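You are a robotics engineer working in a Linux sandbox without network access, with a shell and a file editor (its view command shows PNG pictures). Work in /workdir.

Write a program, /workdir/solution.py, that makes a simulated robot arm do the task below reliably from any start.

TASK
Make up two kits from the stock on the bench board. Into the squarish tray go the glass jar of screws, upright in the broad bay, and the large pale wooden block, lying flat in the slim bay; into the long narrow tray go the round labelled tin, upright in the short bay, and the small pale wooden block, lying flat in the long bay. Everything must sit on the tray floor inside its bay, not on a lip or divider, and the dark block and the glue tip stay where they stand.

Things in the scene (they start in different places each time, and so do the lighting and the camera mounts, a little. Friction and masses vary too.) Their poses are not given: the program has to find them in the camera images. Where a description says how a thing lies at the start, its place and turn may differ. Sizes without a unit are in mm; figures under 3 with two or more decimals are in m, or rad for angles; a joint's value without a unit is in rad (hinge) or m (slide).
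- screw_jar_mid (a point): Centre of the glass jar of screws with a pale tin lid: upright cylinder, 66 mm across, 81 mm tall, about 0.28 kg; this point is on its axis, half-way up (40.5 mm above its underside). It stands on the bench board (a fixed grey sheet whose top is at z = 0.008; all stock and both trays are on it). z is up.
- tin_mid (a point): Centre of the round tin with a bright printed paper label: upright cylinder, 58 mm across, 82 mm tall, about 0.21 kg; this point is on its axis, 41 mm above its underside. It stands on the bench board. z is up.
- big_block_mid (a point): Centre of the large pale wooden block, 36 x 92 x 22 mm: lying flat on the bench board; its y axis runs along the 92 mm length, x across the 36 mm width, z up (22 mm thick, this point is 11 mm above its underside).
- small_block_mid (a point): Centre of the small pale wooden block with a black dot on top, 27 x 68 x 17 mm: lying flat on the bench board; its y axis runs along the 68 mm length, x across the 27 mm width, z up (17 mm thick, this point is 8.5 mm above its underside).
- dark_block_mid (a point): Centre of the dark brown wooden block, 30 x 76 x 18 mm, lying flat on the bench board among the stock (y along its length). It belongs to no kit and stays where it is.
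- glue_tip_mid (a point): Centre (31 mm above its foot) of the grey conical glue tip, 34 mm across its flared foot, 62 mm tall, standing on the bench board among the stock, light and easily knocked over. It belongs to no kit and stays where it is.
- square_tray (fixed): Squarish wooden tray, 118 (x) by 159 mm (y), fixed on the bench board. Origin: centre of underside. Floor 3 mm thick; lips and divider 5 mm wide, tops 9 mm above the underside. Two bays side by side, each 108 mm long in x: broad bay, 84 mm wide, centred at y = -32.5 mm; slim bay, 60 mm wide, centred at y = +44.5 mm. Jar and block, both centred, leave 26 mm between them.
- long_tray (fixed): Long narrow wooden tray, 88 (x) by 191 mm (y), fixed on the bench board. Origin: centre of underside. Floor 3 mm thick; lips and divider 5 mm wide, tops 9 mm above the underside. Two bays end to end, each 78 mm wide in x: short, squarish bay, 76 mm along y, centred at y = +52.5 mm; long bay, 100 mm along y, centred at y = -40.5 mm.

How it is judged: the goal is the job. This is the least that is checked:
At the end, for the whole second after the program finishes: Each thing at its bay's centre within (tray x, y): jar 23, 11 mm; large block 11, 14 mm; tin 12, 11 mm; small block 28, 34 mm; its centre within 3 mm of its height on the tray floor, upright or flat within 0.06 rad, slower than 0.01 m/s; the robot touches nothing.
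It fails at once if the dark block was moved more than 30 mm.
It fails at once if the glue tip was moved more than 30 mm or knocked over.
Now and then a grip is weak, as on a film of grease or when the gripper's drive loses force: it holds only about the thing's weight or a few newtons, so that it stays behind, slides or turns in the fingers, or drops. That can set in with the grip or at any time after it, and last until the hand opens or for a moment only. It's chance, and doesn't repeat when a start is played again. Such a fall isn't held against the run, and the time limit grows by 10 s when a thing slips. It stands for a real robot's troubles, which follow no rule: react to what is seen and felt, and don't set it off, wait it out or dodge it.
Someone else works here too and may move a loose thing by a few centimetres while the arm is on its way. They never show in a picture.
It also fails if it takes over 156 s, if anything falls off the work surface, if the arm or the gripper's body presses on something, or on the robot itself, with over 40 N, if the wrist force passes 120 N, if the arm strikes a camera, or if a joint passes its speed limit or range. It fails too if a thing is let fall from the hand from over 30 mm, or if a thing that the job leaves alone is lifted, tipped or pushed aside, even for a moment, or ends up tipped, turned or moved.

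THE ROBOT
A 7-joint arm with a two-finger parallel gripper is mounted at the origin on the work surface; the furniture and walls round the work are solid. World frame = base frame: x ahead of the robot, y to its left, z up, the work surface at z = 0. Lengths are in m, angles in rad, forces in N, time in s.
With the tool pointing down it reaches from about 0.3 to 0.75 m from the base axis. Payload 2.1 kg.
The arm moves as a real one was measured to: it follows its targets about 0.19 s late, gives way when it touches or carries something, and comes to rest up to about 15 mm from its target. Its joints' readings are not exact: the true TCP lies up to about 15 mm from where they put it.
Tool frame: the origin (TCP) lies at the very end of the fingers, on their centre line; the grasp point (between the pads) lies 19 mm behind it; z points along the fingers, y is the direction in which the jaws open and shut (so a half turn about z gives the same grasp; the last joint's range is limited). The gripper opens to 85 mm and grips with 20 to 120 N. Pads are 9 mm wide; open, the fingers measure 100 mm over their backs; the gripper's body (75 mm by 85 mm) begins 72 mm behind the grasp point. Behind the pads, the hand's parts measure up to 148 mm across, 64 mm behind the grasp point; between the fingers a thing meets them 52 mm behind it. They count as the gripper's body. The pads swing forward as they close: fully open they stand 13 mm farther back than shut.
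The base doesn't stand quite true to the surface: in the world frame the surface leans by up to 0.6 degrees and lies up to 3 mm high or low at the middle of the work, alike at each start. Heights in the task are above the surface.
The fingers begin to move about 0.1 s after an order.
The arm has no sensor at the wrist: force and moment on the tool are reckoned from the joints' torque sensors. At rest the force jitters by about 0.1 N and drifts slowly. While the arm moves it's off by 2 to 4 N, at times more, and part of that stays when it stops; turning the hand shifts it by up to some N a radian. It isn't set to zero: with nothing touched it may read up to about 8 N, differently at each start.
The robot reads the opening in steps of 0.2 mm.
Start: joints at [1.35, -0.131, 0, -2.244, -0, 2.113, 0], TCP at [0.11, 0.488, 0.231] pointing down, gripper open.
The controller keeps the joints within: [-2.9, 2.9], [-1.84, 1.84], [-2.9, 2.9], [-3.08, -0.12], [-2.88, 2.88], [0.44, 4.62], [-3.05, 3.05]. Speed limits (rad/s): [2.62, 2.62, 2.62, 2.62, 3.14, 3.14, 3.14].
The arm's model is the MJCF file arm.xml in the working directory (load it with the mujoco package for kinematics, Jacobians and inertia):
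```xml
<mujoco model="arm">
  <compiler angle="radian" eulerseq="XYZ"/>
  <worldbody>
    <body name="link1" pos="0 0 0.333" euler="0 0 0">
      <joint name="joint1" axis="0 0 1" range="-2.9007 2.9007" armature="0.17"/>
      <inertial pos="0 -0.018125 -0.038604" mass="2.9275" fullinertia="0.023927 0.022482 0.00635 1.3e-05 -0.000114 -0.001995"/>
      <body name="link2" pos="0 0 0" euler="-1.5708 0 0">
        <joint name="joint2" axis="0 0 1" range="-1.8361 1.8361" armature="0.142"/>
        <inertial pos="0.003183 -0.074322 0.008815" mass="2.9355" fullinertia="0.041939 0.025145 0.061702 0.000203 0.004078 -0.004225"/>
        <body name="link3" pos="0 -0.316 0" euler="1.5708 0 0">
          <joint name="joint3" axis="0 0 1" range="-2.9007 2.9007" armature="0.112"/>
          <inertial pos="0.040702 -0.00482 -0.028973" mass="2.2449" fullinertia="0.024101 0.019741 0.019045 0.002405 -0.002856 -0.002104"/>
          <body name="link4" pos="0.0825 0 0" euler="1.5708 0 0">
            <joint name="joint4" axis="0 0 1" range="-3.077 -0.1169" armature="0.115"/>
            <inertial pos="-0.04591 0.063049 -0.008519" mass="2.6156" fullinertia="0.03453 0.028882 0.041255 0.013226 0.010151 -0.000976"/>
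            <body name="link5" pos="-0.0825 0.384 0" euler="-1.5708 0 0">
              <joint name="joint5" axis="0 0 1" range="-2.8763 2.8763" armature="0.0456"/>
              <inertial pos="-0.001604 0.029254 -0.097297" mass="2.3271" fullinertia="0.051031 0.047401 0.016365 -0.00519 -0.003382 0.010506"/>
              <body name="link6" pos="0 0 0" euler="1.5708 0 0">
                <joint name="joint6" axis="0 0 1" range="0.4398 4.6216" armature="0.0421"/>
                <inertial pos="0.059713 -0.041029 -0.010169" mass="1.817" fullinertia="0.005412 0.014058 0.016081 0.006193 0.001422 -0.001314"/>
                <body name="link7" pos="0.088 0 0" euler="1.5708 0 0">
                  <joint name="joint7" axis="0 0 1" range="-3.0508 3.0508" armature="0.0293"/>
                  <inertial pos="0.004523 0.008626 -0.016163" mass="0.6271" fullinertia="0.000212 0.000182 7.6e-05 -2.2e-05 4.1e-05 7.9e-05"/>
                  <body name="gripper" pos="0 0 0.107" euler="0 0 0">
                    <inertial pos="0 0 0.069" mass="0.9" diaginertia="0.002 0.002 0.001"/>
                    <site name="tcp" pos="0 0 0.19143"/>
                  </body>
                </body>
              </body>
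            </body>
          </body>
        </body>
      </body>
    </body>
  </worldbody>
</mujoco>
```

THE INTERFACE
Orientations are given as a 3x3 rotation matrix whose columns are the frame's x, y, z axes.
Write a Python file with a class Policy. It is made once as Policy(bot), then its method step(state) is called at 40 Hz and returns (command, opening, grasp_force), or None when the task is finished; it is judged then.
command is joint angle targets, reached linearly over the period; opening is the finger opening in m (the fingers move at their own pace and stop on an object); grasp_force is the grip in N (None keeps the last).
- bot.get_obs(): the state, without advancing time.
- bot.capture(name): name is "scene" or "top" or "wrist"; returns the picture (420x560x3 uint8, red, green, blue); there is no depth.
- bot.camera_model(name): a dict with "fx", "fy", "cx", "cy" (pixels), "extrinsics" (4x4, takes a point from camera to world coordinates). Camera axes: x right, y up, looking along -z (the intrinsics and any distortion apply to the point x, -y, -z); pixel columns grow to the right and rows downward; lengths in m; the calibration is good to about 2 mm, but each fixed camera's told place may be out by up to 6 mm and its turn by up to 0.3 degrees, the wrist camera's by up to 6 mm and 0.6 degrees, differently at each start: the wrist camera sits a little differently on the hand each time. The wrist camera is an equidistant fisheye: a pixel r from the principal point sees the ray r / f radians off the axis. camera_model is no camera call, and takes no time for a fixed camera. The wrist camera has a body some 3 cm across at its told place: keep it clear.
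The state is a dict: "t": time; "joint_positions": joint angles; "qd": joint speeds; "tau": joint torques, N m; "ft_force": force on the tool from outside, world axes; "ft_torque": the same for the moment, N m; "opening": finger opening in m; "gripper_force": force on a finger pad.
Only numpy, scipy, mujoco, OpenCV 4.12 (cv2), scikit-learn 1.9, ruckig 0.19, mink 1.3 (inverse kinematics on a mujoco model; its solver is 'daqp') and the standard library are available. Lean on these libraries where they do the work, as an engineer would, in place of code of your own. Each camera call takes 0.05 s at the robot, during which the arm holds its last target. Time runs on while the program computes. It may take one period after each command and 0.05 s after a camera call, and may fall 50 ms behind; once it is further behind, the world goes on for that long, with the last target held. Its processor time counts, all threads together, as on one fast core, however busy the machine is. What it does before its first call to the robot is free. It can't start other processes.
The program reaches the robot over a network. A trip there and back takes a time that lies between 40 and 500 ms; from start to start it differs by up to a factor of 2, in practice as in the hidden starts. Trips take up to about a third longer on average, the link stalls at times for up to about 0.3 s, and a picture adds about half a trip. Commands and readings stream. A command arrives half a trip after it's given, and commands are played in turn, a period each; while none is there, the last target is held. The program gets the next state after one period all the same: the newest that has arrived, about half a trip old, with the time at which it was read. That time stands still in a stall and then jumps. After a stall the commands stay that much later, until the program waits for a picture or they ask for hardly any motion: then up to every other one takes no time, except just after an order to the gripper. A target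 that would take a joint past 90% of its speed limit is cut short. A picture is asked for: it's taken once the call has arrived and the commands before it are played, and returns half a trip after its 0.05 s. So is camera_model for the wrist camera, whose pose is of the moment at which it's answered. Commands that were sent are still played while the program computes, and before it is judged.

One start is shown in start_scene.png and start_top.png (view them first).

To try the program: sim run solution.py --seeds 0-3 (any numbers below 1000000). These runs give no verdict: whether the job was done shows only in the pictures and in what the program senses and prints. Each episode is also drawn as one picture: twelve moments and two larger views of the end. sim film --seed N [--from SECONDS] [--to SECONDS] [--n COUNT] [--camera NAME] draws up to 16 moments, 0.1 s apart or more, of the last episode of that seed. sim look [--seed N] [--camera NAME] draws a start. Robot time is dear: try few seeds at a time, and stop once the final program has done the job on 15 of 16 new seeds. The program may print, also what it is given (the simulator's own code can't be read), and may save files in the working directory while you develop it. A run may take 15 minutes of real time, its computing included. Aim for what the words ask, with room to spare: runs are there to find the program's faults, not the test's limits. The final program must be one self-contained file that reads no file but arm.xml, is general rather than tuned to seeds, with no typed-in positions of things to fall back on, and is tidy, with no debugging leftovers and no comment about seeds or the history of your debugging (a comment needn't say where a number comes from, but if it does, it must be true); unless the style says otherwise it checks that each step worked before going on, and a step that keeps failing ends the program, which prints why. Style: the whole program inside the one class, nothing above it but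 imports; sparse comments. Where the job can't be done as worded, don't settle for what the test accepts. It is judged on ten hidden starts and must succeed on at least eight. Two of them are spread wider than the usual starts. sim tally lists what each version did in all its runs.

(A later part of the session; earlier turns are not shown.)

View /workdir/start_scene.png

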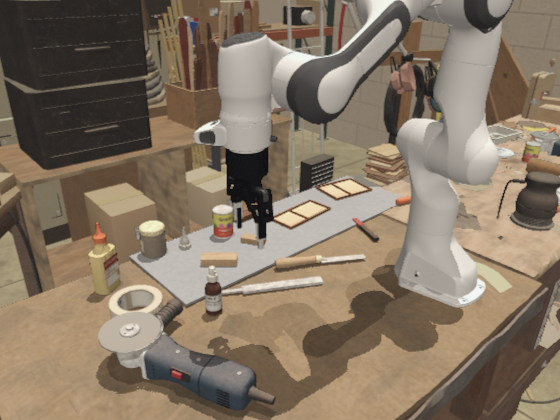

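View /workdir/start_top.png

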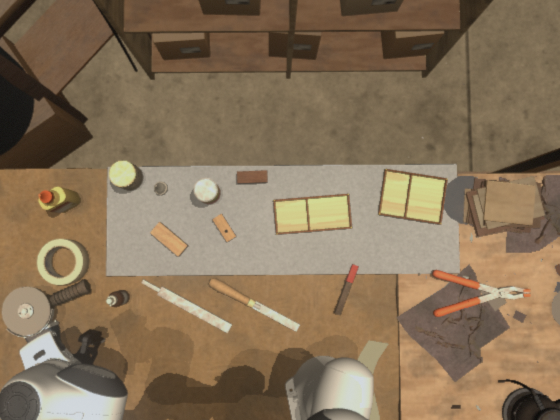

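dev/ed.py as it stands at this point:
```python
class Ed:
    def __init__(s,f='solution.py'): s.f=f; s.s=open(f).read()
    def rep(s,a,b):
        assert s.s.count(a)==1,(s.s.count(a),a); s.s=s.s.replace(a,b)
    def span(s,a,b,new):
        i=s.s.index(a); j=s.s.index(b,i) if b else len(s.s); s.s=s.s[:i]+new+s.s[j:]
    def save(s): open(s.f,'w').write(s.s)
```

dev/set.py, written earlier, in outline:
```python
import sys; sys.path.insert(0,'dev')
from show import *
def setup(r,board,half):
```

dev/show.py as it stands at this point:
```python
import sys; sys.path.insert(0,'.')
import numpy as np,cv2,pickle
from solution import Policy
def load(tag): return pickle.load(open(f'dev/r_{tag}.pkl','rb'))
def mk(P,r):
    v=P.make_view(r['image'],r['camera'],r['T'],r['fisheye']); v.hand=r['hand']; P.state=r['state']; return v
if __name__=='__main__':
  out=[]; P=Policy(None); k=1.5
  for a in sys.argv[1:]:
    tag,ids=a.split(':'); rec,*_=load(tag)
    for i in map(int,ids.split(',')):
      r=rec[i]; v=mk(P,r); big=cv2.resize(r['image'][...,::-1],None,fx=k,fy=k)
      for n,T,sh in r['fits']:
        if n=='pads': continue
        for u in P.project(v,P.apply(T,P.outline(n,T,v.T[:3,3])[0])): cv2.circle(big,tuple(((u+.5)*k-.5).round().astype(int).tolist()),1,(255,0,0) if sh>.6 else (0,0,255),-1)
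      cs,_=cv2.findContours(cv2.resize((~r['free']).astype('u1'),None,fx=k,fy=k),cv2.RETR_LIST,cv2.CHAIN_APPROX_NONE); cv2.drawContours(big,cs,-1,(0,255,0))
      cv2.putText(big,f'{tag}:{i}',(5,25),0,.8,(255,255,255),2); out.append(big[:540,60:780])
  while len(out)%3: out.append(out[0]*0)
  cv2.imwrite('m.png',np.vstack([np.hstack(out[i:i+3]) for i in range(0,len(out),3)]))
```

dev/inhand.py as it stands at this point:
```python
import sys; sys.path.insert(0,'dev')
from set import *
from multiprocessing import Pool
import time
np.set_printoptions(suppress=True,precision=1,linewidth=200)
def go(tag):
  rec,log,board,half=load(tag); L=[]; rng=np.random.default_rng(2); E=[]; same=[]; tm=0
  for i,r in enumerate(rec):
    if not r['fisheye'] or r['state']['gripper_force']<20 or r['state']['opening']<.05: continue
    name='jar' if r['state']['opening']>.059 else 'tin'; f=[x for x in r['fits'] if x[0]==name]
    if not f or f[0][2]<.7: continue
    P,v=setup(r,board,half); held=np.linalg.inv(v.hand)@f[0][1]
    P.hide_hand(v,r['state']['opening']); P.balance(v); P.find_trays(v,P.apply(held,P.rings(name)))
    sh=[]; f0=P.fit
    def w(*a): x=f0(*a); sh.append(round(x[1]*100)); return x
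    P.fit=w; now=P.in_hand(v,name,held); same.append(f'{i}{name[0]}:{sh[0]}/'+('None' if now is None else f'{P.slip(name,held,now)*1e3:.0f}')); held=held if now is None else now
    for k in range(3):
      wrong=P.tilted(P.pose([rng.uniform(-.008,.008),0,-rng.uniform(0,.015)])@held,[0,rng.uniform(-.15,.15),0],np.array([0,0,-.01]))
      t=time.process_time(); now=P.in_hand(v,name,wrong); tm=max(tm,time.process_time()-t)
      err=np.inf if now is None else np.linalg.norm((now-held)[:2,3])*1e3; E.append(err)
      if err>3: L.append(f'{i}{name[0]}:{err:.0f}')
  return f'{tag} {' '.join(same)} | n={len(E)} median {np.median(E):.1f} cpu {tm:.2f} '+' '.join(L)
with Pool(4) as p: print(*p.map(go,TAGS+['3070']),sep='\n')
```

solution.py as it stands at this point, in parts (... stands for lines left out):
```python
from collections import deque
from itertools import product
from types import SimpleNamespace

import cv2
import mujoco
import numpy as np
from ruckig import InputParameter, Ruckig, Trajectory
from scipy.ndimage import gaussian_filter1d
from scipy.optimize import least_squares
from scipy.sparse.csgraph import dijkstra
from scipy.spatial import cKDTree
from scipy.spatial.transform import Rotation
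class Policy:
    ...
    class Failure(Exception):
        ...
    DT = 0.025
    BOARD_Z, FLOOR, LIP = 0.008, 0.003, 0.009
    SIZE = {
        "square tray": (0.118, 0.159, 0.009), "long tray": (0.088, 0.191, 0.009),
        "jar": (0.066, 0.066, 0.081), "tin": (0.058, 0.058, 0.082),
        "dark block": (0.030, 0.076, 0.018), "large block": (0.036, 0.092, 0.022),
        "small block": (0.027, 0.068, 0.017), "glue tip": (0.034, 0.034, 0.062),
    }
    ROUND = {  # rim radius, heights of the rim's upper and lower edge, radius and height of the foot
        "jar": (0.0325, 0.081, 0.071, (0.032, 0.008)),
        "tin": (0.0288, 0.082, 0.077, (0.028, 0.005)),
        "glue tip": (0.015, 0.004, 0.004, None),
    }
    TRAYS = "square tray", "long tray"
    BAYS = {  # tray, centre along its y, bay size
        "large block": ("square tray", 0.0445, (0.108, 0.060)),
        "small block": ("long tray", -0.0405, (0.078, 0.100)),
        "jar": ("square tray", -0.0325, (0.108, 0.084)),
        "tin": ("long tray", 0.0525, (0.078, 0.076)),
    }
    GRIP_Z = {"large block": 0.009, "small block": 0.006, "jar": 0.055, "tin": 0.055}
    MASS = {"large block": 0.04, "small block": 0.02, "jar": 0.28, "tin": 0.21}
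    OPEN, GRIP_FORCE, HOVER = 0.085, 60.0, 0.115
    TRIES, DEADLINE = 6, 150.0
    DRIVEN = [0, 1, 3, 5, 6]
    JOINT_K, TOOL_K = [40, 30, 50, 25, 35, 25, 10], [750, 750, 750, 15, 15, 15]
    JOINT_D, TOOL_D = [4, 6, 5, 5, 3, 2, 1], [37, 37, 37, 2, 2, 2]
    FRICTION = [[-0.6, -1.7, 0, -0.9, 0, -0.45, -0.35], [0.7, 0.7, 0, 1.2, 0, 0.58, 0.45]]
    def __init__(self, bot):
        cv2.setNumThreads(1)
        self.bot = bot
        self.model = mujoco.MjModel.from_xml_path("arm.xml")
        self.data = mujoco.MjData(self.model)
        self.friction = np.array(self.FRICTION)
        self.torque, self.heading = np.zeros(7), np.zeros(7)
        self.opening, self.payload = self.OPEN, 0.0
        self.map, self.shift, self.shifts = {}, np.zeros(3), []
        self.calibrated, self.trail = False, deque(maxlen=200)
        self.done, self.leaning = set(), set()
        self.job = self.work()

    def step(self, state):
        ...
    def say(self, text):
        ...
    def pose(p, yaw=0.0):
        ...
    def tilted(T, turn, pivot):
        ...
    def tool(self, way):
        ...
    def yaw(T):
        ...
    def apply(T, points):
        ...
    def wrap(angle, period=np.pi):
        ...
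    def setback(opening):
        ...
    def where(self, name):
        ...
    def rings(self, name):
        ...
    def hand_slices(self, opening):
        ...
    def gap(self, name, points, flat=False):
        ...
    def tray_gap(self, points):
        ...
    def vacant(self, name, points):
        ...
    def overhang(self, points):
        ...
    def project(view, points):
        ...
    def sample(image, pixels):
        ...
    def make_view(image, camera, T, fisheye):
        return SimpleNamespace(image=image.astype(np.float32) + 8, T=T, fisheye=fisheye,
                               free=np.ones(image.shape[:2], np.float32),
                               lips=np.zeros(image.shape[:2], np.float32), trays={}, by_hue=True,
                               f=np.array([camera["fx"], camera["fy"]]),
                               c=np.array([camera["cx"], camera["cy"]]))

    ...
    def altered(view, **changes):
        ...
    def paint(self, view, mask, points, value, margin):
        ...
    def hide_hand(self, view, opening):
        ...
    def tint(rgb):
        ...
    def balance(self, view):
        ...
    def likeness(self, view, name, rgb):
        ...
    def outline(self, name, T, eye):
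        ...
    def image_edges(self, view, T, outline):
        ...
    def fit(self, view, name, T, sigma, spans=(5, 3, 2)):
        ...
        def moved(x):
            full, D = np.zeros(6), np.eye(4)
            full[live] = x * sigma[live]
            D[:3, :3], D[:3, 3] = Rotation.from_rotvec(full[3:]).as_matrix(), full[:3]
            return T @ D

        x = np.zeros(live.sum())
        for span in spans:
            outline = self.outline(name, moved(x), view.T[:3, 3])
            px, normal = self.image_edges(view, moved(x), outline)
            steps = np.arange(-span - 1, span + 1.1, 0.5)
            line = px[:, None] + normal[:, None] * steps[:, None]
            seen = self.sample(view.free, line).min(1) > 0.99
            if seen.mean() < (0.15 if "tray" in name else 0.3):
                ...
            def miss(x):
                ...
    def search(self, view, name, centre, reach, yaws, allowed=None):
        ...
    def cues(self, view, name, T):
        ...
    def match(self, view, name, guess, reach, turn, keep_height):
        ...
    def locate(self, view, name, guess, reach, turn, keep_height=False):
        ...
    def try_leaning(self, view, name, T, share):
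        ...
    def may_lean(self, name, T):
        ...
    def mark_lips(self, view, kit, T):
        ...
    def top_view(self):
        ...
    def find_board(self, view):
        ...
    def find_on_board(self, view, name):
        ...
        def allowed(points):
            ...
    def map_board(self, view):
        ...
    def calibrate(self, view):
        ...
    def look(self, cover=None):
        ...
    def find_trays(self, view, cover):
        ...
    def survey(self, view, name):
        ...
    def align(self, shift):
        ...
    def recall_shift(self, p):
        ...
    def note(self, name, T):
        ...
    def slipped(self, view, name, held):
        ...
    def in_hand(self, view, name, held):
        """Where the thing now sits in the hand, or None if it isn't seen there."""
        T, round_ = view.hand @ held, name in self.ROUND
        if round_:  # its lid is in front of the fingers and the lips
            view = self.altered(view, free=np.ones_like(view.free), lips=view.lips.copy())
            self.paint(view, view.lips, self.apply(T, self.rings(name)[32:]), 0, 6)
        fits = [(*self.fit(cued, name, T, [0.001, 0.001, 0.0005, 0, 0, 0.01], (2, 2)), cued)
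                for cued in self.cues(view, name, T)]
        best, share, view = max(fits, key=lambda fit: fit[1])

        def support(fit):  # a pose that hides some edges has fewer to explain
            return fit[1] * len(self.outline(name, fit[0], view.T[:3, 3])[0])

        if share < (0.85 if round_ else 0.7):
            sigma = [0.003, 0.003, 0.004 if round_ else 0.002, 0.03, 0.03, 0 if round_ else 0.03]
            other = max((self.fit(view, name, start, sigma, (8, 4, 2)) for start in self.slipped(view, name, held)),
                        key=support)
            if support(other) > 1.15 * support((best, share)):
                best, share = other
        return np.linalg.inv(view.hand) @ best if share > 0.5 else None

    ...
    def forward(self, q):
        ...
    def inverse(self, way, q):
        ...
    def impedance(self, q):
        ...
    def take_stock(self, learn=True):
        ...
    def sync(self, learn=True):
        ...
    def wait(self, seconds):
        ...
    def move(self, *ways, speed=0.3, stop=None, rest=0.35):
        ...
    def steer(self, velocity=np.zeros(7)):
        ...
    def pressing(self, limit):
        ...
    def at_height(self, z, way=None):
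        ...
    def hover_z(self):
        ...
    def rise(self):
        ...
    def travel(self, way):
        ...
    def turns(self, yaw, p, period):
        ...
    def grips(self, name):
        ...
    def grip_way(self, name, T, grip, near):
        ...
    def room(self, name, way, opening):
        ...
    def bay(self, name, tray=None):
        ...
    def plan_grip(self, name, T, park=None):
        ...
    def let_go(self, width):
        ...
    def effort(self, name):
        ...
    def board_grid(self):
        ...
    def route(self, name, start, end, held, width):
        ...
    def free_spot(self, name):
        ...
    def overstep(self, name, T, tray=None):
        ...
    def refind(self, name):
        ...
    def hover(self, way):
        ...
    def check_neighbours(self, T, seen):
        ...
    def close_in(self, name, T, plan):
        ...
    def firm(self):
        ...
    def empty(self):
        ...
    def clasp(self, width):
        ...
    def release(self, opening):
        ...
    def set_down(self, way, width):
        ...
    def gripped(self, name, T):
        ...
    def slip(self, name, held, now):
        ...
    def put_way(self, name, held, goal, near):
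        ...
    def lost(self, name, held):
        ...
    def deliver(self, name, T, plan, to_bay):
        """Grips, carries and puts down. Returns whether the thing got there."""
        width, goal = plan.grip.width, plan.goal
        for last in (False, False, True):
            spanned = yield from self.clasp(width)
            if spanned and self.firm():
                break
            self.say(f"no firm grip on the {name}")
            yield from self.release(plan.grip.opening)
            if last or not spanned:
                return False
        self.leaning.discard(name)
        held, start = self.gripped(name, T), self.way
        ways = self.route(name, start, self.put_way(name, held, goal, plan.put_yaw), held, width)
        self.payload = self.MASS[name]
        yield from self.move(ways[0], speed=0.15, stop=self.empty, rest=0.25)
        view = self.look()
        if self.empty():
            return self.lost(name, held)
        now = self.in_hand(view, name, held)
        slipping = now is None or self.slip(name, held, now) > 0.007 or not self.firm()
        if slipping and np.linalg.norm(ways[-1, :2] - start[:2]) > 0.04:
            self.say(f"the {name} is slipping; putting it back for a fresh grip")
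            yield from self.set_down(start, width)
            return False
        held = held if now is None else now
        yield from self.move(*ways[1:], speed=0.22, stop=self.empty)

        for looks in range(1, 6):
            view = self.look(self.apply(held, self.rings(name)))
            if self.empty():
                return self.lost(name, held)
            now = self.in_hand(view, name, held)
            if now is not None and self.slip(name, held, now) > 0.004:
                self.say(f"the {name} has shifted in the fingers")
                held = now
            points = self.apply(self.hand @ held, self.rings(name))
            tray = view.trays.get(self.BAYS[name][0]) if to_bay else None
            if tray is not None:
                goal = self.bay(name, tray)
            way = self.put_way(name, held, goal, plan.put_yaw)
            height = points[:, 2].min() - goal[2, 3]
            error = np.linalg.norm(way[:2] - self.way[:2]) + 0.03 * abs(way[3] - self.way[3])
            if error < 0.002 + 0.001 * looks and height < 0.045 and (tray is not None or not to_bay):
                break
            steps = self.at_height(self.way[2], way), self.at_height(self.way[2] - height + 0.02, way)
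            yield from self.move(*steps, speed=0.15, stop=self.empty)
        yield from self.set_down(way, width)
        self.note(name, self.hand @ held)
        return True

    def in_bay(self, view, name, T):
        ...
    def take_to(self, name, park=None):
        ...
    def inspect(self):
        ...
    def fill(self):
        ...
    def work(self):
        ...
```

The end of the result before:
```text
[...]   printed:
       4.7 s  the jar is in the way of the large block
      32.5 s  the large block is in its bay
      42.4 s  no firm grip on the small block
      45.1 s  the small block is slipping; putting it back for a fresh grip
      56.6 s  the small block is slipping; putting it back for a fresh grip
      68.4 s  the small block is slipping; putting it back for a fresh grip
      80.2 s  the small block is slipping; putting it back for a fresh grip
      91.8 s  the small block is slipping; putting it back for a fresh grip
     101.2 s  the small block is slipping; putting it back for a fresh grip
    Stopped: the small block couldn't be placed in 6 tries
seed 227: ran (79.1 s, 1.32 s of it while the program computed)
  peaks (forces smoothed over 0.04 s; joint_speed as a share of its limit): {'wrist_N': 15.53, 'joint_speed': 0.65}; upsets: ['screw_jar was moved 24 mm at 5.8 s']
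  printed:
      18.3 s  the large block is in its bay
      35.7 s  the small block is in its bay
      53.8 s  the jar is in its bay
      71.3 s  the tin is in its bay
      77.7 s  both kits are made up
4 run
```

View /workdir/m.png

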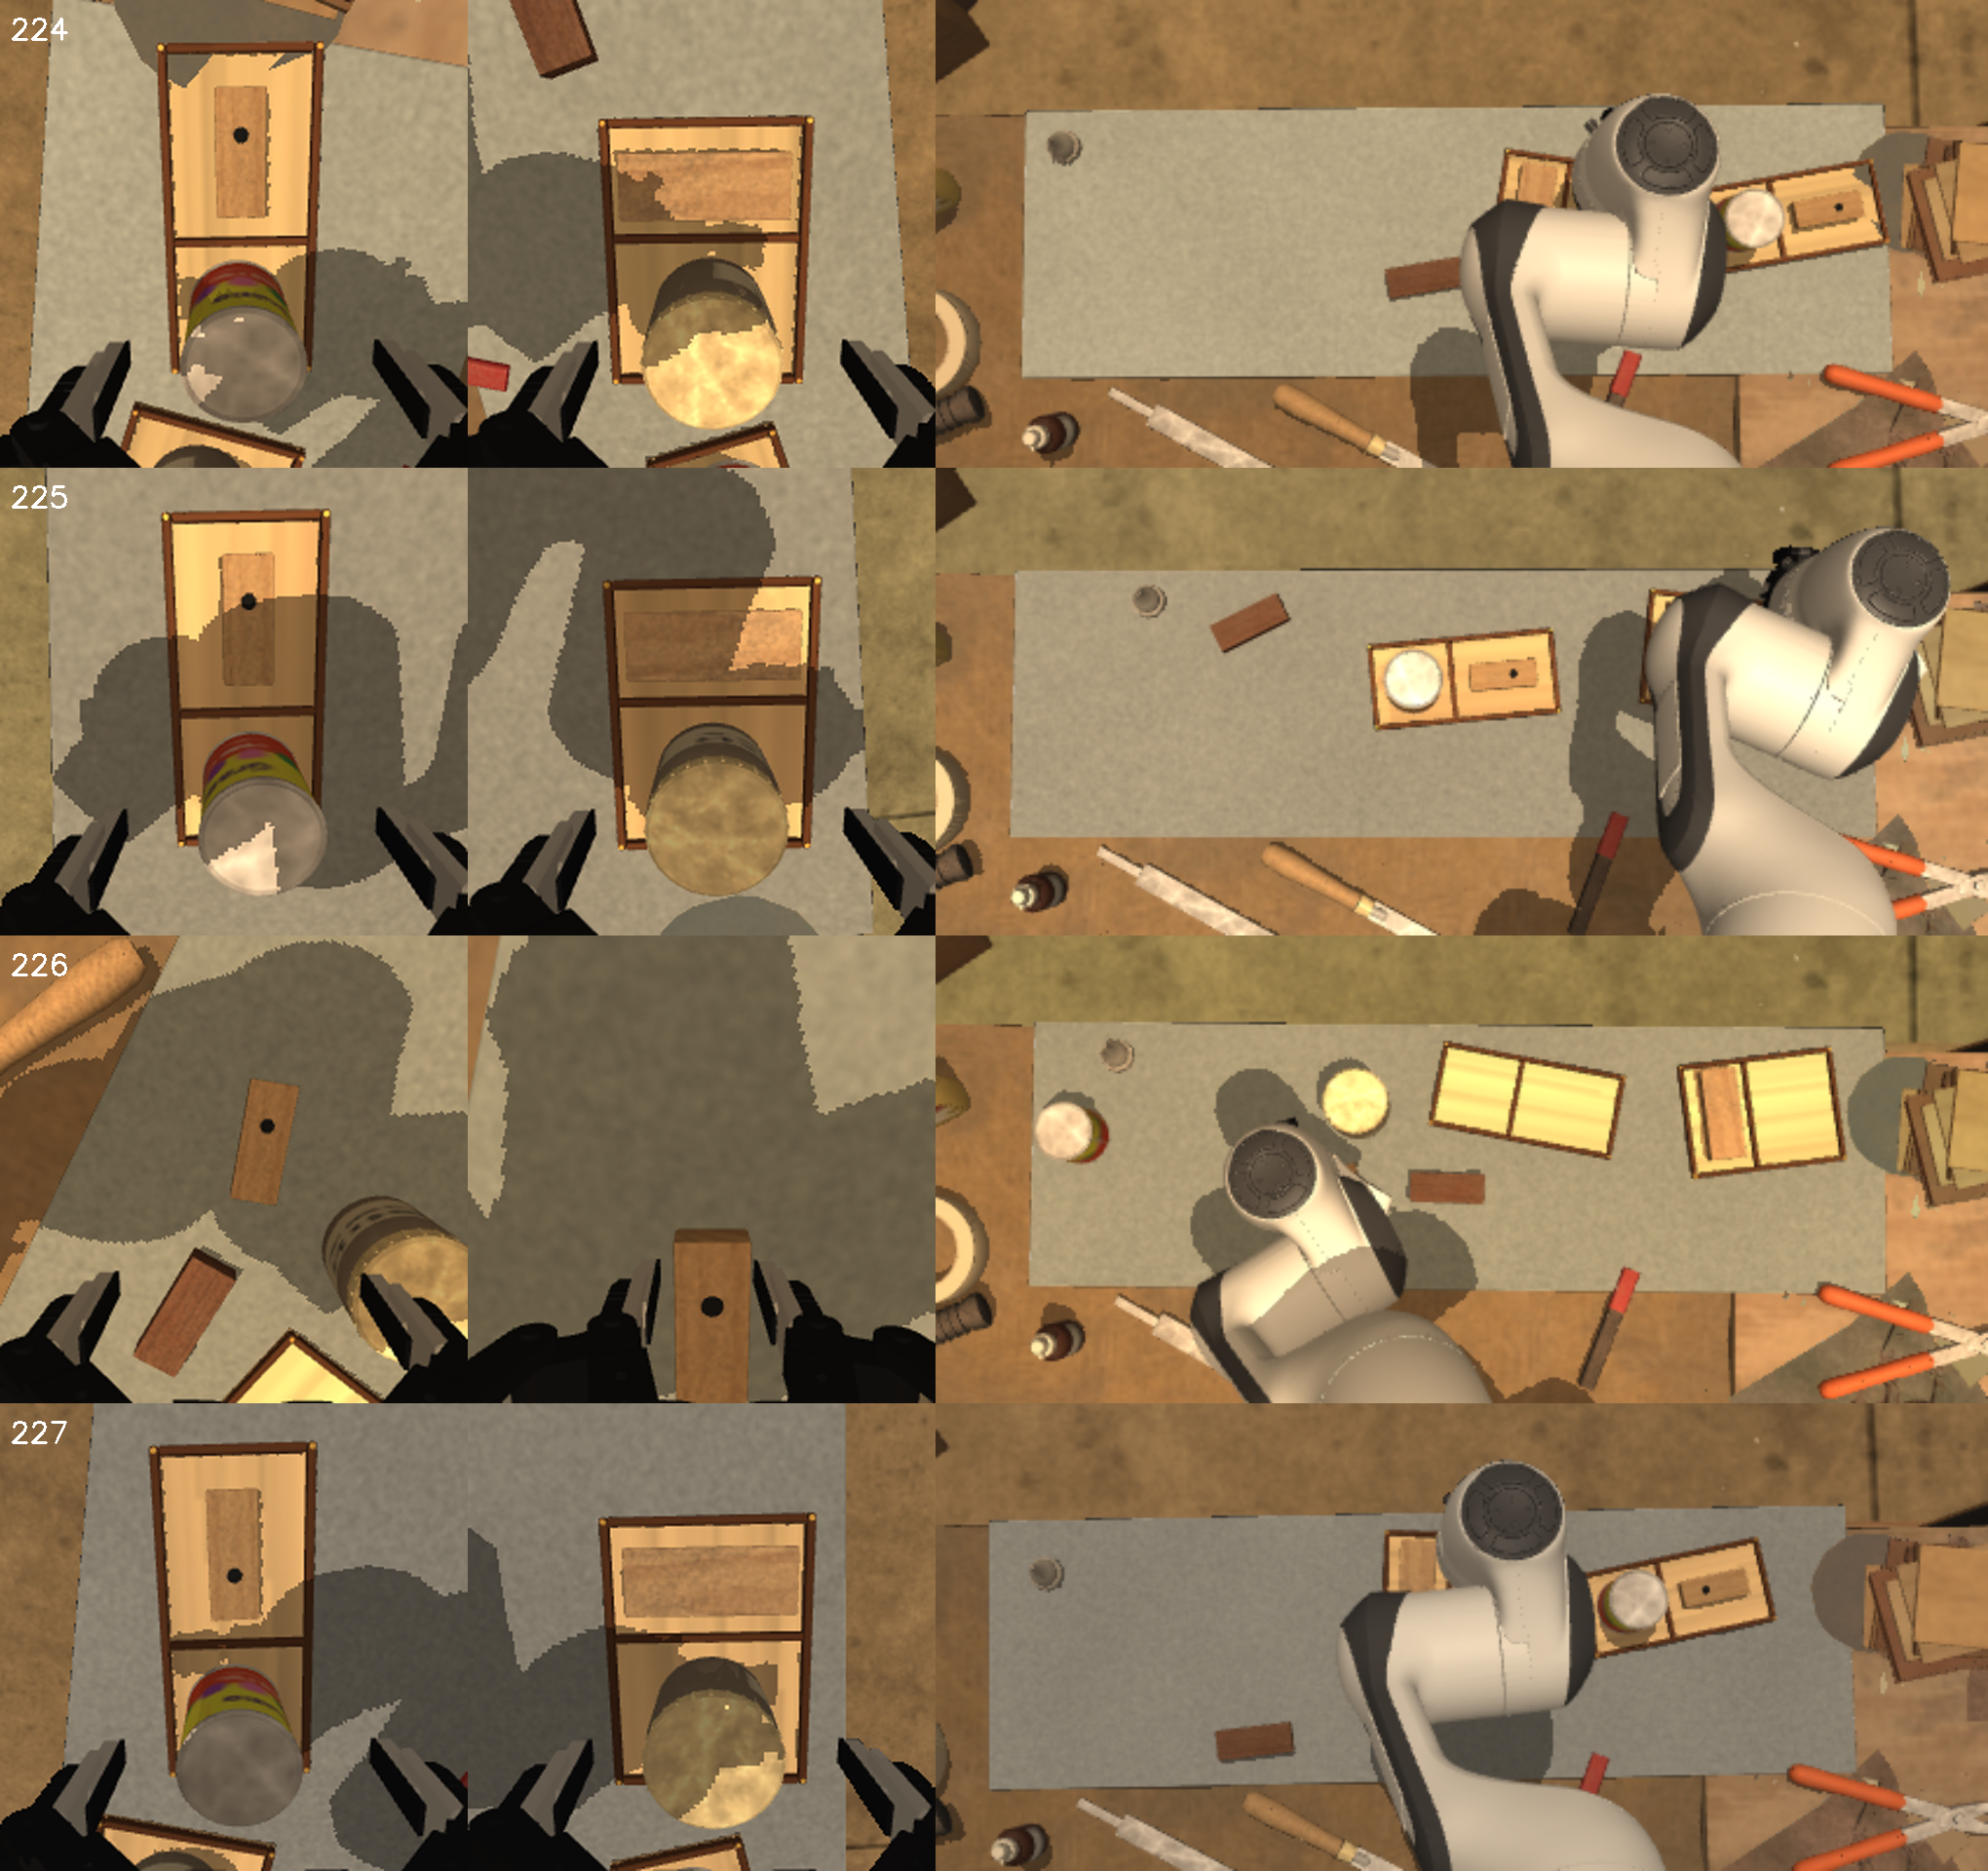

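```bash
cd /workdir && cat solution.py dev/tail.py > debug.py; cat >> debug.py <<'E'
VERB=0
Logged=Policy
class Policy(Logged):
    TRIES=2
    def fill(s):
        yield from s.take_to('small block')
        raise s.Failure('experiment over')
E
sim run debug.py --seeds 226 | head -2;  f=$(ls -t dev/log_* | head -1); echo $f; cat $f; grep -h -A1 "held" dev/log_*.txt | grep "held \[.* 7\.[0-9]\]\|held \[.* [5-8]\.[0-9 ]\]" | awk -F'[' '{print $NF}' | tr '\n' ' '
```

```text
seed 226: ran (19.79 s, 0.98 s of it while the program computed)
  peaks (forces smoothed over 0.04 s; joint_speed as a share of its limit): {'wrist_N': 15.62, 'joint_speed': 0.34}; upsets: ['screw_jar was moved 32 mm at 4.3 s']
dev/log_9994.txt
   cal True 1.0 [ -68.     4.9 -171.3] [ -71.6    5.7 -174.9]
   5.0 look#1 at [ 0.376  0.215  0.118 -1.24 ] err [ 0.6 -5.4 -4.9 -4.8] tilt [-8. -4.] Fz 2.4 op 85.0 0
         large block [-1.2  2.7  7.6] z 15.6 [1.0]
         small block [-0.8  1.8  3.8] z 11.8 [1.0]
         dark block [ 1.2 -4.7 -3.7] z 4.3 [1.0]
   overstep small block 206.1
   7.0 look#2 at [ 0.373  0.22   0.034 -1.232] err [-1.1 -2.3 -2.8 -1.8] tilt [-0. -0.] Fz 2.8 op 49.0 0
         small block [-1.2  1.9  0.8] z 12.6 [1.0]
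   8.0 look#3 at [ 0.372  0.222  0.036 -1.228] err [-1.6 -1.5 -1.9 -0.7] tilt [-6. -4.] Fz 2.3 op 49.0 0
         small block [ 0.1 -0.2 -0.1] z 12.5 [1.0]
   9.3 look#4 at [ 0.374  0.224  0.019 -1.228] err [ 0.5  0.1  1.  -0.9] tilt [2. 1.] Fz 3.3 op 49.0 0
         small block [-0.2  0.3  0. ] z 12.5 [1.0]
   grip small block 0 0.027 0.049 yaw -1.23 -1.75 gap 49 large block
   10.1 sync [ 0.3745  0.2241  0.0199 -1.2276] err [0.5 0.3 0.5 0.1] F [ 2.5 -1.3  2.2] op 23.6 60
   lift 38
   11.4 look#5 at [ 0.375  0.224  0.06  -1.228] err [ 0.1  0.2  2.4 -0.1] tilt [-3. -2.] Fz 1.5 op 23.6 60
         held [-0.2  0.   7.3] (array([-0.4, -0.1,  7.3]), array([-0., -0.])) [1.0]
         long tray [-2.9  2.2  5.1] z 13.2 [0.85]
   14.1 look#6 at [ 0.469 -0.02   0.058 -1.753] err [-1.8 -1.3 -0.2  0.1] tilt [-3. -1.] Fz 1.5 op 23.6 60
         held [-0.4 -0.1  7.3] (array([-0.4, -0. ,  7.3]), array([-0., -0.])) [1.0, 1.0]
         long tray [0.1 0.5 0.2] z 13.4 [0.82]
   15.3 look#7 at [ 0.468 -0.016  0.043 -1.744] err [ 0.4  0.6 -0.5  2.4] tilt [ 1. -1.] Fz 0.9 op 23.6 60
         held [-0.4 -0.1  7.3] (array([-0.5, -0. ,  7.3]), array([-0., -0.])) [1.0, 1.0]
   16.5 sync [ 0.4677 -0.0166  0.0238 -1.746 ] err [ 1.7 -0.   6.2  0.2] F [1.6 0.2 5.8] op 23.6 61
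         long tray [-0.2 -0.8  0.4] z 13.7 [0.94]
   18.3 look#8 at [ 0.47  -0.016  0.072 -1.746] err [ 2.2  0.2  3.2 -0.2] tilt [-1. -0.] Fz 1.8 op 35.0 0
         small block [0.1 0.2 3. ] z 16.7 [0.98, 0.98]
   overstep small block -15.7
  18.3 s  the small block is in its bay
Stopped: experiment over1.0] 1.0, 1.0] 1.0, 1.0] np.float64(1.0)] np.float64(1.0)] np.float64(1.0)] 1.0] 1.0] 1.0] 1.0] 1.0] 1.0] 1.0] 0.96] 1.0] 1.0, 1.0] 1.0, 1.0] 1.0] 1.0, 1.0] 1.0, 1.0] 1.0] 0.89, 0.79] 0.89, 0.79] 1.0] 0.89, 0.93] 1.0] 1.0] 1.0] 1.0, 0.77] 0.93, 0.79] 1.0] 1.0, 0.89] 1.0, 0.79] 1.0] 1.0, 0.85] 0.88, 0.81] 1.0] 1.0] 1.0] np.float64(1.0)] np.float64(1.0)] np.float64(1.0)] np.float64(1.0)] np.float64(1.0)] 1.0] 1.0, 0.96] 0.96, 0.96] 1.0] 0.89] 1.0] 0.93] 0.93] 1.0] 1.0, 1.0] 1.0, 1.0]
```

```bash
cd /workdir && cp dev/r_9994.pkl dev/r_9995.pkl; cat solution.py dev/tail.py > debug.py; cat >> debug.py <<'E'
VERB=0
Logged=Policy
class Policy(Logged):
    def say(s,t):
        super().say(t); s.n=getattr(s,'n',0)+('slipping' in t)
        if s.n>1 or 'small block is in' in t: raise s.Failure('experiment over')
E
sim run debug.py --seeds 226 | head -2;  f=$(ls -t dev/log_* | head -1); echo $f; cat $f
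```

```text
seed 226: ran (55.91 s, 1.49 s of it while the program computed)
  peaks (forces smoothed over 0.04 s; joint_speed as a share of its limit): {'wrist_N': 12.58, 'joint_speed': 0.57}; upsets: ['screw_jar was moved 32 mm at 3.2 s']
dev/log_9994.txt
   cal True 1.0 [ -68.     4.9 -171.3] [ -71.7    5.6 -175.3]
   4.3 look#1 at [0.436 0.314 0.119 2.095] err [ 2.  -3.5 -3.9  6. ] tilt [-3. -2.] Fz 3.1 op 85.0 0
         large block [-2.4  2.6  8. ] z 16.0 [1.0]
         small block [-2.7  2.1  5.6] z 13.6 [1.0]
         jar [-20.1 -23.5   8.4] z 16.4 [0.93]
   overstep large block 512.1
   4.3 s  the jar is in the way of the large block
   6.2 look#2 at [0.502 0.345 0.13  1.963] err [-1.1 -1.4 -1.  -0. ] tilt [-1. -1.] Fz 1.8 op 85.0 0
         large block [-0.  -0.8 -0.4] z 15.6 [1.0]
         jar [ 0.7 -0.8  0.7] z 16.7 [0.87]
         tin None z None [0.0]
         tin None z None [0.0]
   7.5 look#3 at [0.503 0.346 0.105 1.963] err [-0.7  0.3 -0.3 -0. ] tilt [1. 0.] Fz 2.9 op 85.0 0
         jar [-0.4  0.4 -0.3] z 16.4 [0.86]
   9.1 look#4 at [0.503 0.346 0.065 1.963] err [-0.2 -0.1  0.5 -0. ] tilt [1. 0.] Fz 3.8 op 85.0 0
         jar [-0.4  0.7  0. ] z 16.4 [0.79]
   grip jar 0 0.066 0.085 yaw 1.96 1.96 gap 41 large block
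   9.9 sync [0.5039 0.3464 0.0664 1.9635] err [0.6 0.4 1.2 0. ] F [ 0.1 -2.1  4.7] op 62.4 71
   lift 38
   11.2 look#5 at [0.505 0.347 0.103 1.963] err [ 0.9  0.6 -1.1 -0. ] tilt [-3. -2.] Fz -0.8 op 62.4 70
         held [ 0.6  0.  49.9] (array([-1.2,  0.6, 49.8]), array([ 0.03, -0.01])) [0.82, 1.0, 1.0, 0.77, 0.7, 1.0, 1.0, 1.0, 0.79, 0.74, 0.92, 0.69, 0.91, 0.73, 0.73, 0.64]
   13.3 look#6 at [0.467 0.2   0.104 1.96 ] err [-0.5 -0.5 -0.4 -3.2] tilt [-1. -1.] Fz -1.3 op 62.4 70
         held [-1.2  0.6 49.8] (array([-1.2,  0.6, 49.8]), array([ 0.03, -0.01])) [1.0]
   14.9 sync [0.4664 0.2    0.0647 1.961 ] err [ 1.9 -1.2  4.9 -2.5] F [ 0.4 -1.5  3.5] op 62.4 71
   18.2 look#7 at [0.431 0.319 0.131 2.086] err [-0.7 -0.3  0.1 -2.5] tilt [-0. -1.] Fz 2.1 op 85.0 0
         large block [ 0.1 -0.1 -0. ] z 16.0 [1.0]
         small block [ 0.3 -0.  -1.9] z 14.1 [1.0]
         jar [ -2.3  -5.  -10.5] z 5.5 [0.8]
         tin None z None [0.0]
         tin None z None [0.0]
   overstep large block 512.1
   19.9 look#8 at [0.431 0.319 0.042 2.089] err [-0.8 -0.7 -3.6 -0.9] tilt [ 2. -2.] Fz 0.7 op 58.0 0
         large block [-0.8  2.   1. ] z 17.0 [1.0]
   21.2 look#9 at [0.432 0.32  0.027 2.09 ] err [ 1.  -1.7  1.6 -4.3] tilt [ 2. -2.] Fz 0.1 op 58.0 0
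         large block [0.4 0.8 0. ] z 17.0 [1.0]
   grip large block 0 0.036 0.058 yaw 2.09 0.13 gap 47 small block
   22.1 sync [0.4331 0.3205 0.027  2.0895] err [ 1.   0.7  0.5 -0. ] F [ 0.3 -1.8  0.3] op 35.3 13
  22.1 s  no firm grip on the large block
   23.5 sync [0.434  0.3211 0.0276 2.0895] err [0.8 0.6 0.6 0.1] F [ 0.1 -1.6  1.6] op 32.7 61
   lift 38
   weak True 23.52 19.2 0.034965
   24.8 look#10 at [0.435 0.322 0.069 2.089] err [ 0.9  0.9  3.  -0.2] tilt [ 1. -2.] Fz 0.6 op 35.2 15
         held [ 2.2  0.  10.6] (array([ 2.3, -0.4, 10.5]), array([-0.,  0.])) [1.0]
  24.8 s  the large block is slipping; putting it back for a fresh grip
   26.6 sync [0.4338 0.3209 0.0239 2.0895] err [ 1.5  1.   2.3 -0. ] F [-0.3 -2.5  3. ] op 35.2 15
   27.6 sync [0.4341 0.3211 0.0216 2.0894] err [ 0.3  0.1  5.  -0.1] F [-0.4 -3.1  3.7] op 35.3 15
   weak False 27.27 15.0 0.035154000000000005
   30.1 look#11 at [0.432 0.322 0.133 2.095] err [ 0.3  0.2  2.7 -0.2] tilt [ 1. -1.] Fz 2.3 op 85.0 0
         large block [ 2.1 -1.9  0.6] z 16.1 [1.0]
         small block [ 0.1 -0.2 -1.4] z 14.1 [1.0]
         jar [  0.1  -0.6 -10. ] z 5.5 [0.77]
         tin None z None [0.0]
         tin None z None [0.0]
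   overstep large block 513.1
   31.8 look#12 at [0.432 0.319 0.042 2.079] err [-1.3 -1.1 -3.9  0.6] tilt [ 4. -1.] Fz 2.5 op 58.0 0
         large block [-0.9  2.1  0.8] z 16.8 [1.0]
   33.1 look#13 at [0.432 0.321 0.026 2.083] err [-0.5 -1.1  1.6 -1. ] tilt [ 4. -2.] Fz 2.9 op 58.0 0
         large block [0.3 0.8 0. ] z 16.8 [1.0]
   grip large block 0 0.036 0.058 yaw 2.08 0.13 gap 49 small block
   33.9 sync [0.4333 0.3222 0.027  2.0828] err [ 1.1  0.8  0.7 -0. ] F [ 0.6 -1.7  3.4] op 32.7 61
   lift 38
   35.2 look#14 at [0.434 0.323 0.066 2.082] err [ 0.8  0.8  0.8 -0.4] tilt [ 0. -3.] Fz 1.2 op 32.7 61
         held [ 1.2  0.  10.2] (array([ 1.1, -0.3, 10.1]), array([-0.,  0.])) [1.0]
         square tray [-0.4 -1.2  1. ] z 15.8 [0.91]
   40.0 look#15 at [ 0.457 -0.175  0.064  0.131] err [-0.2 -0.1 -0.7  0.3] tilt [-1. -2.] Fz 1.6 op 32.7 61
         held [ 1.1 -0.3 10.1] (array([ 1.2, -0.4, 10.1]), array([-0.,  0.])) [1.0, 1.0]
   41.5 sync [ 0.4582 -0.1756  0.0297  0.1352] err [ 3.3 -0.2  6.7  0. ] F [-0.9  0.3  7.6] op 32.7 61
         square tray [-0.3 -0.2 -0.1] z 15.7 [0.94]
   43.2 look#16 at [ 0.46  -0.176  0.077  0.135] err [ 2.3 -0.4  1.8 -0.2] tilt [ 0. -2.] Fz 2.4 op 44.0 0
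         large block [-0.2 -0.4  3. ] z 18.7 [1.0, 1.0]
   overstep large block -6.7
  43.2 s  the large block is in its bay
   47.0 look#17 at [ 0.362  0.241  0.129 -1.236] err [-4.1 -0.6 -1.   0.2] tilt [-8. -1.] Fz 2.2 op 85.0 0
         small block [ 2.  -0.4 -2.7] z 12.7 [1.0]
         jar None z None [0.0]
         jar None z None [0.0]
         dark block None z None [0.0]
   overstep small block 203.3
         long tray [ 0.5 -1.4  0.7] z 14.8 [1.0]
   48.8 look#18 at [ 0.466  0.193  0.128 -1.237] err [-0.1 -1.6 -1.  -1.2] tilt [-6. -3.] Fz 1.9 op 85.0 0
         small block [-1.2 -0.7 -1.7] z 12.3 [0.98]
         jar [ 0.3  4.6 -0.2] z 13.9 [1.0]
         dark block [-0.8 -4.9 -6.1] z 8.0 [1.0]
   51.1 look#19 at [ 0.365  0.24   0.035 -1.234] err [-3.2 -0.6 -2.9 -2.3] tilt [-1. -3.] Fz 1.5 op 49.0 0
         small block [-1.5  2.2  1.7] z 14.3 [1.0]
   52.3 look#20 at [ 0.367  0.242  0.021 -1.231] err [-0.  -0.9  1.2 -1.9] tilt [ 3. -2.] Fz 2.2 op 49.0 0
         small block [-0.1  0.2  0. ] z 14.3 [1.0]
   grip small block 0.02 0.027 0.049 yaw -1.23 -1.75 gap 24 jar
   53.1 sync [ 0.3673  0.2426  0.0219 -1.2305] err [0.6 0.5 0.6 0.1] F [ 2.5 -0.2  1.6] op 23.2 61
   lift 38
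   54.5 look#21 at [ 0.369  0.244  0.06  -1.231] err [ 1.4  1.9 -0.1 -0.2] tilt [-5. -4.] Fz 1.5 op 23.2 61
         held [19.2  0.   7.6] None [0.0, 0.0, 0.0, 0.0, 0.0, 0.0, 0.0, 0.0, 0.0, 0.06, 0.0]
  54.5 s  the small block is slipping; putting it back for a fresh grip
Stopped: experiment over
```

```bash
cd /workdir && python - <<'E'
import sys; sys.path.insert(0,'dev')
from ed import Ed
e=Ed()
e.rep('trays={}, by_hue=True,\n','trays={},\n                               by_hue=True, least_seen=0.3,\n')
e.rep('(0.15 if "tray" in name else 0.3)','(0.15 if "tray" in name else view.least_seen)')
e.rep('''            self.paint(view, view.lips, self.apply(T, self.rings(name)[32:]), 0, 6)
''','''            self.paint(view, view.lips, self.apply(T, self.rings(name)[32:]), 0, 6)
        else:
            view = self.altered(view, least_seen=0.12)
''')
e.rep('from collections import deque','from collections import Counter, deque')
e.rep('self.done, self.leaning = set(), set()','self.done, self.leaning, self.put_backs = set(), set(), Counter()')
e.rep('''        slipping = now is None or self.slip(name, held, now) > 0.007 or not self.firm()
        if slipping and np.linalg.norm(ways[-1, :2] - start[:2]) > 0.04:
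''','''        looks_loose = now is None or self.slip(name, held, now) > 0.007
        slipping = not self.firm() or (looks_loose and self.put_backs[name] < 2)
        if slipping and np.linalg.norm(ways[-1, :2] - start[:2]) > 0.04:
            self.put_backs[name] += 1
''')
e.save()
E
cat > dev/ihb.py <<'E'
import sys; sys.path.insert(0,'dev')
from set import *
for tag in TAGS+['9994','9995']:
  rec,log,board,half=load(tag); L=[]
  for i,r in enumerate(rec):
    if not r['fisheye'] or r['state']['gripper_force']<10 or not .015<r['state']['opening']<.04: continue
    name='large block' if r['state']['opening']>.03 else 'small block'; f=[x for x in r['fits'] if x[0]==name]
    if not f: continue
    P,v=setup(r,board,half); held=np.linalg.inv(v.hand)@f[0][1]
    P.hide_hand(v,r['state']['opening']); P.balance(v); P.find_trays(v,P.apply(held,P.rings(name)))
    sh=[]; f0=P.fit
    def w(*a): x=f0(*a); sh.append(round(x[1]*100)); return x
    P.fit=w; now=P.in_hand(v,name,held); L.append(f'{i}{name[0]}[{held[0,3]*1e3:.0f}]:{max(sh[:2])}/'+('None' if now is None else f'{P.slip(name,held,now)*1e3:.0f}'))
  print(tag,*L)
E
python dev/ihb.py; python dev/show.py 9994:21,20,7; sed -n '/def grips/,/def grip_way/p' solution.py
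```

View /workdir/m.png

```text
1312 5l[1]:100/0 6l[1]:100/0 7l[1]:100/0 12s[-0]:100/0 13s[-0]:100/0 14s[-0]:100/0
1504 9l[-1]:100/0 10l[-1]:95/0 16s[-0]:100/0 17s[-0]:100/0 18s[-0]:100/0
1917 4l[2]:100/0 5l[2]:100/0 6l[2]:100/0 11s[1]:100/0 12s[1]:100/0 13s[1]:100/0
2260 7l[1]:100/0 8l[1]:100/0 13s[-1]:100/0 14s[-1]:100/0
251 4l[1]:100/0 5l[1]:100/0 6l[1]:96/0 12s[-1]:100/0 13s[-2]:96/0 14s[-1]:100/0
397 4l[-9]:100/0 8l[-9]:100/0 9l[-9]:100/0 14s[-1]:100/0 15s[-1]:100/0 16s[-1]:100/0
451 4l[1]:100/0 5l[1]:100/0 10s[-1]:100/0 11s[-1]:100/0 12s[-1]:100/0
5493 7l[1]:100/0 8l[1]:95/0 13s[-0]:100/0 14s[-0]:96/0
6000 6l[1]:100/0 7l[1]:100/0 8l[1]:96/0 14s[-1]:100/0 15s[-1]:100/0 16s[-1]:100/0
6702 4l[21]:100/0 5l[21]:100/0 6l[21]:100/0 11s[0]:100/0 12s[0]:100/0 13s[-0]:93/0
7036 4l[0]:100/0 5l[-1]:86/1 10s[1]:100/0 11s[-0]:100/0 12s[-0]:100/0
785 5l[1]:100/0 6l[1]:100/0 7l[1]:100/0 13s[-2]:100/0 14s[-1]:100/0 15s[-1]:100/0
8005 5l[1]:100/0 6l[1]:100/0 7l[1]:86/0 12s[-0]:100/0 13s[-0]:100/0
8959 4l[-10]:100/0 5l[-10]:100/0 6l[-10]:100/0
8995 5l[-1]:100/0 6l[-1]:100/0 7l[-1]:100/0 12s[0]:100/0 13s[0]:100/0 14s[0]:100/0
9253 4l[2]:100/0 5l[2]:100/0 6l[2]:100/0 12s[-21]:100/0 13s[-22]:89/0
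9891 4l[1]:100/0 5l[0]:100/0 6l[0]:100/0 11s[-2]:100/0 12s[-2]:100/0 13s[-2]:100/0
9994 10l[2]:100/0 14l[1]:100/0 15l[1]:100/0 21s[19]:100/0
9995 5s[-0]:100/0 6s[-0]:100/0 7s[-1]:100/0
    def grips(self, name):
        """Ways to hold a thing: offset along it, the hand's turn to it, width held, opening on the way in."""
        w, l, _ = self.SIZE[name]
        if name in self.ROUND:
            holds = [(0, 0, w)]
        else:
            holds = [(y, np.pi / 2, w) for y in (0, -0.01, 0.01, -0.02, 0.02)] + [(0, 0, l)] * (l < 0.075)
        return [SimpleNamespace(offset=y, turn=turn, width=width, opening=min(width + play, self.OPEN),
                                cost=0.25 * abs(y) + 0.008 * (width > w) + 0.6 * (0.022 - play))
                for y, turn, width in holds for play in (0.022, 0.013)]

    def grip_way(self, name, T, grip, near):
```

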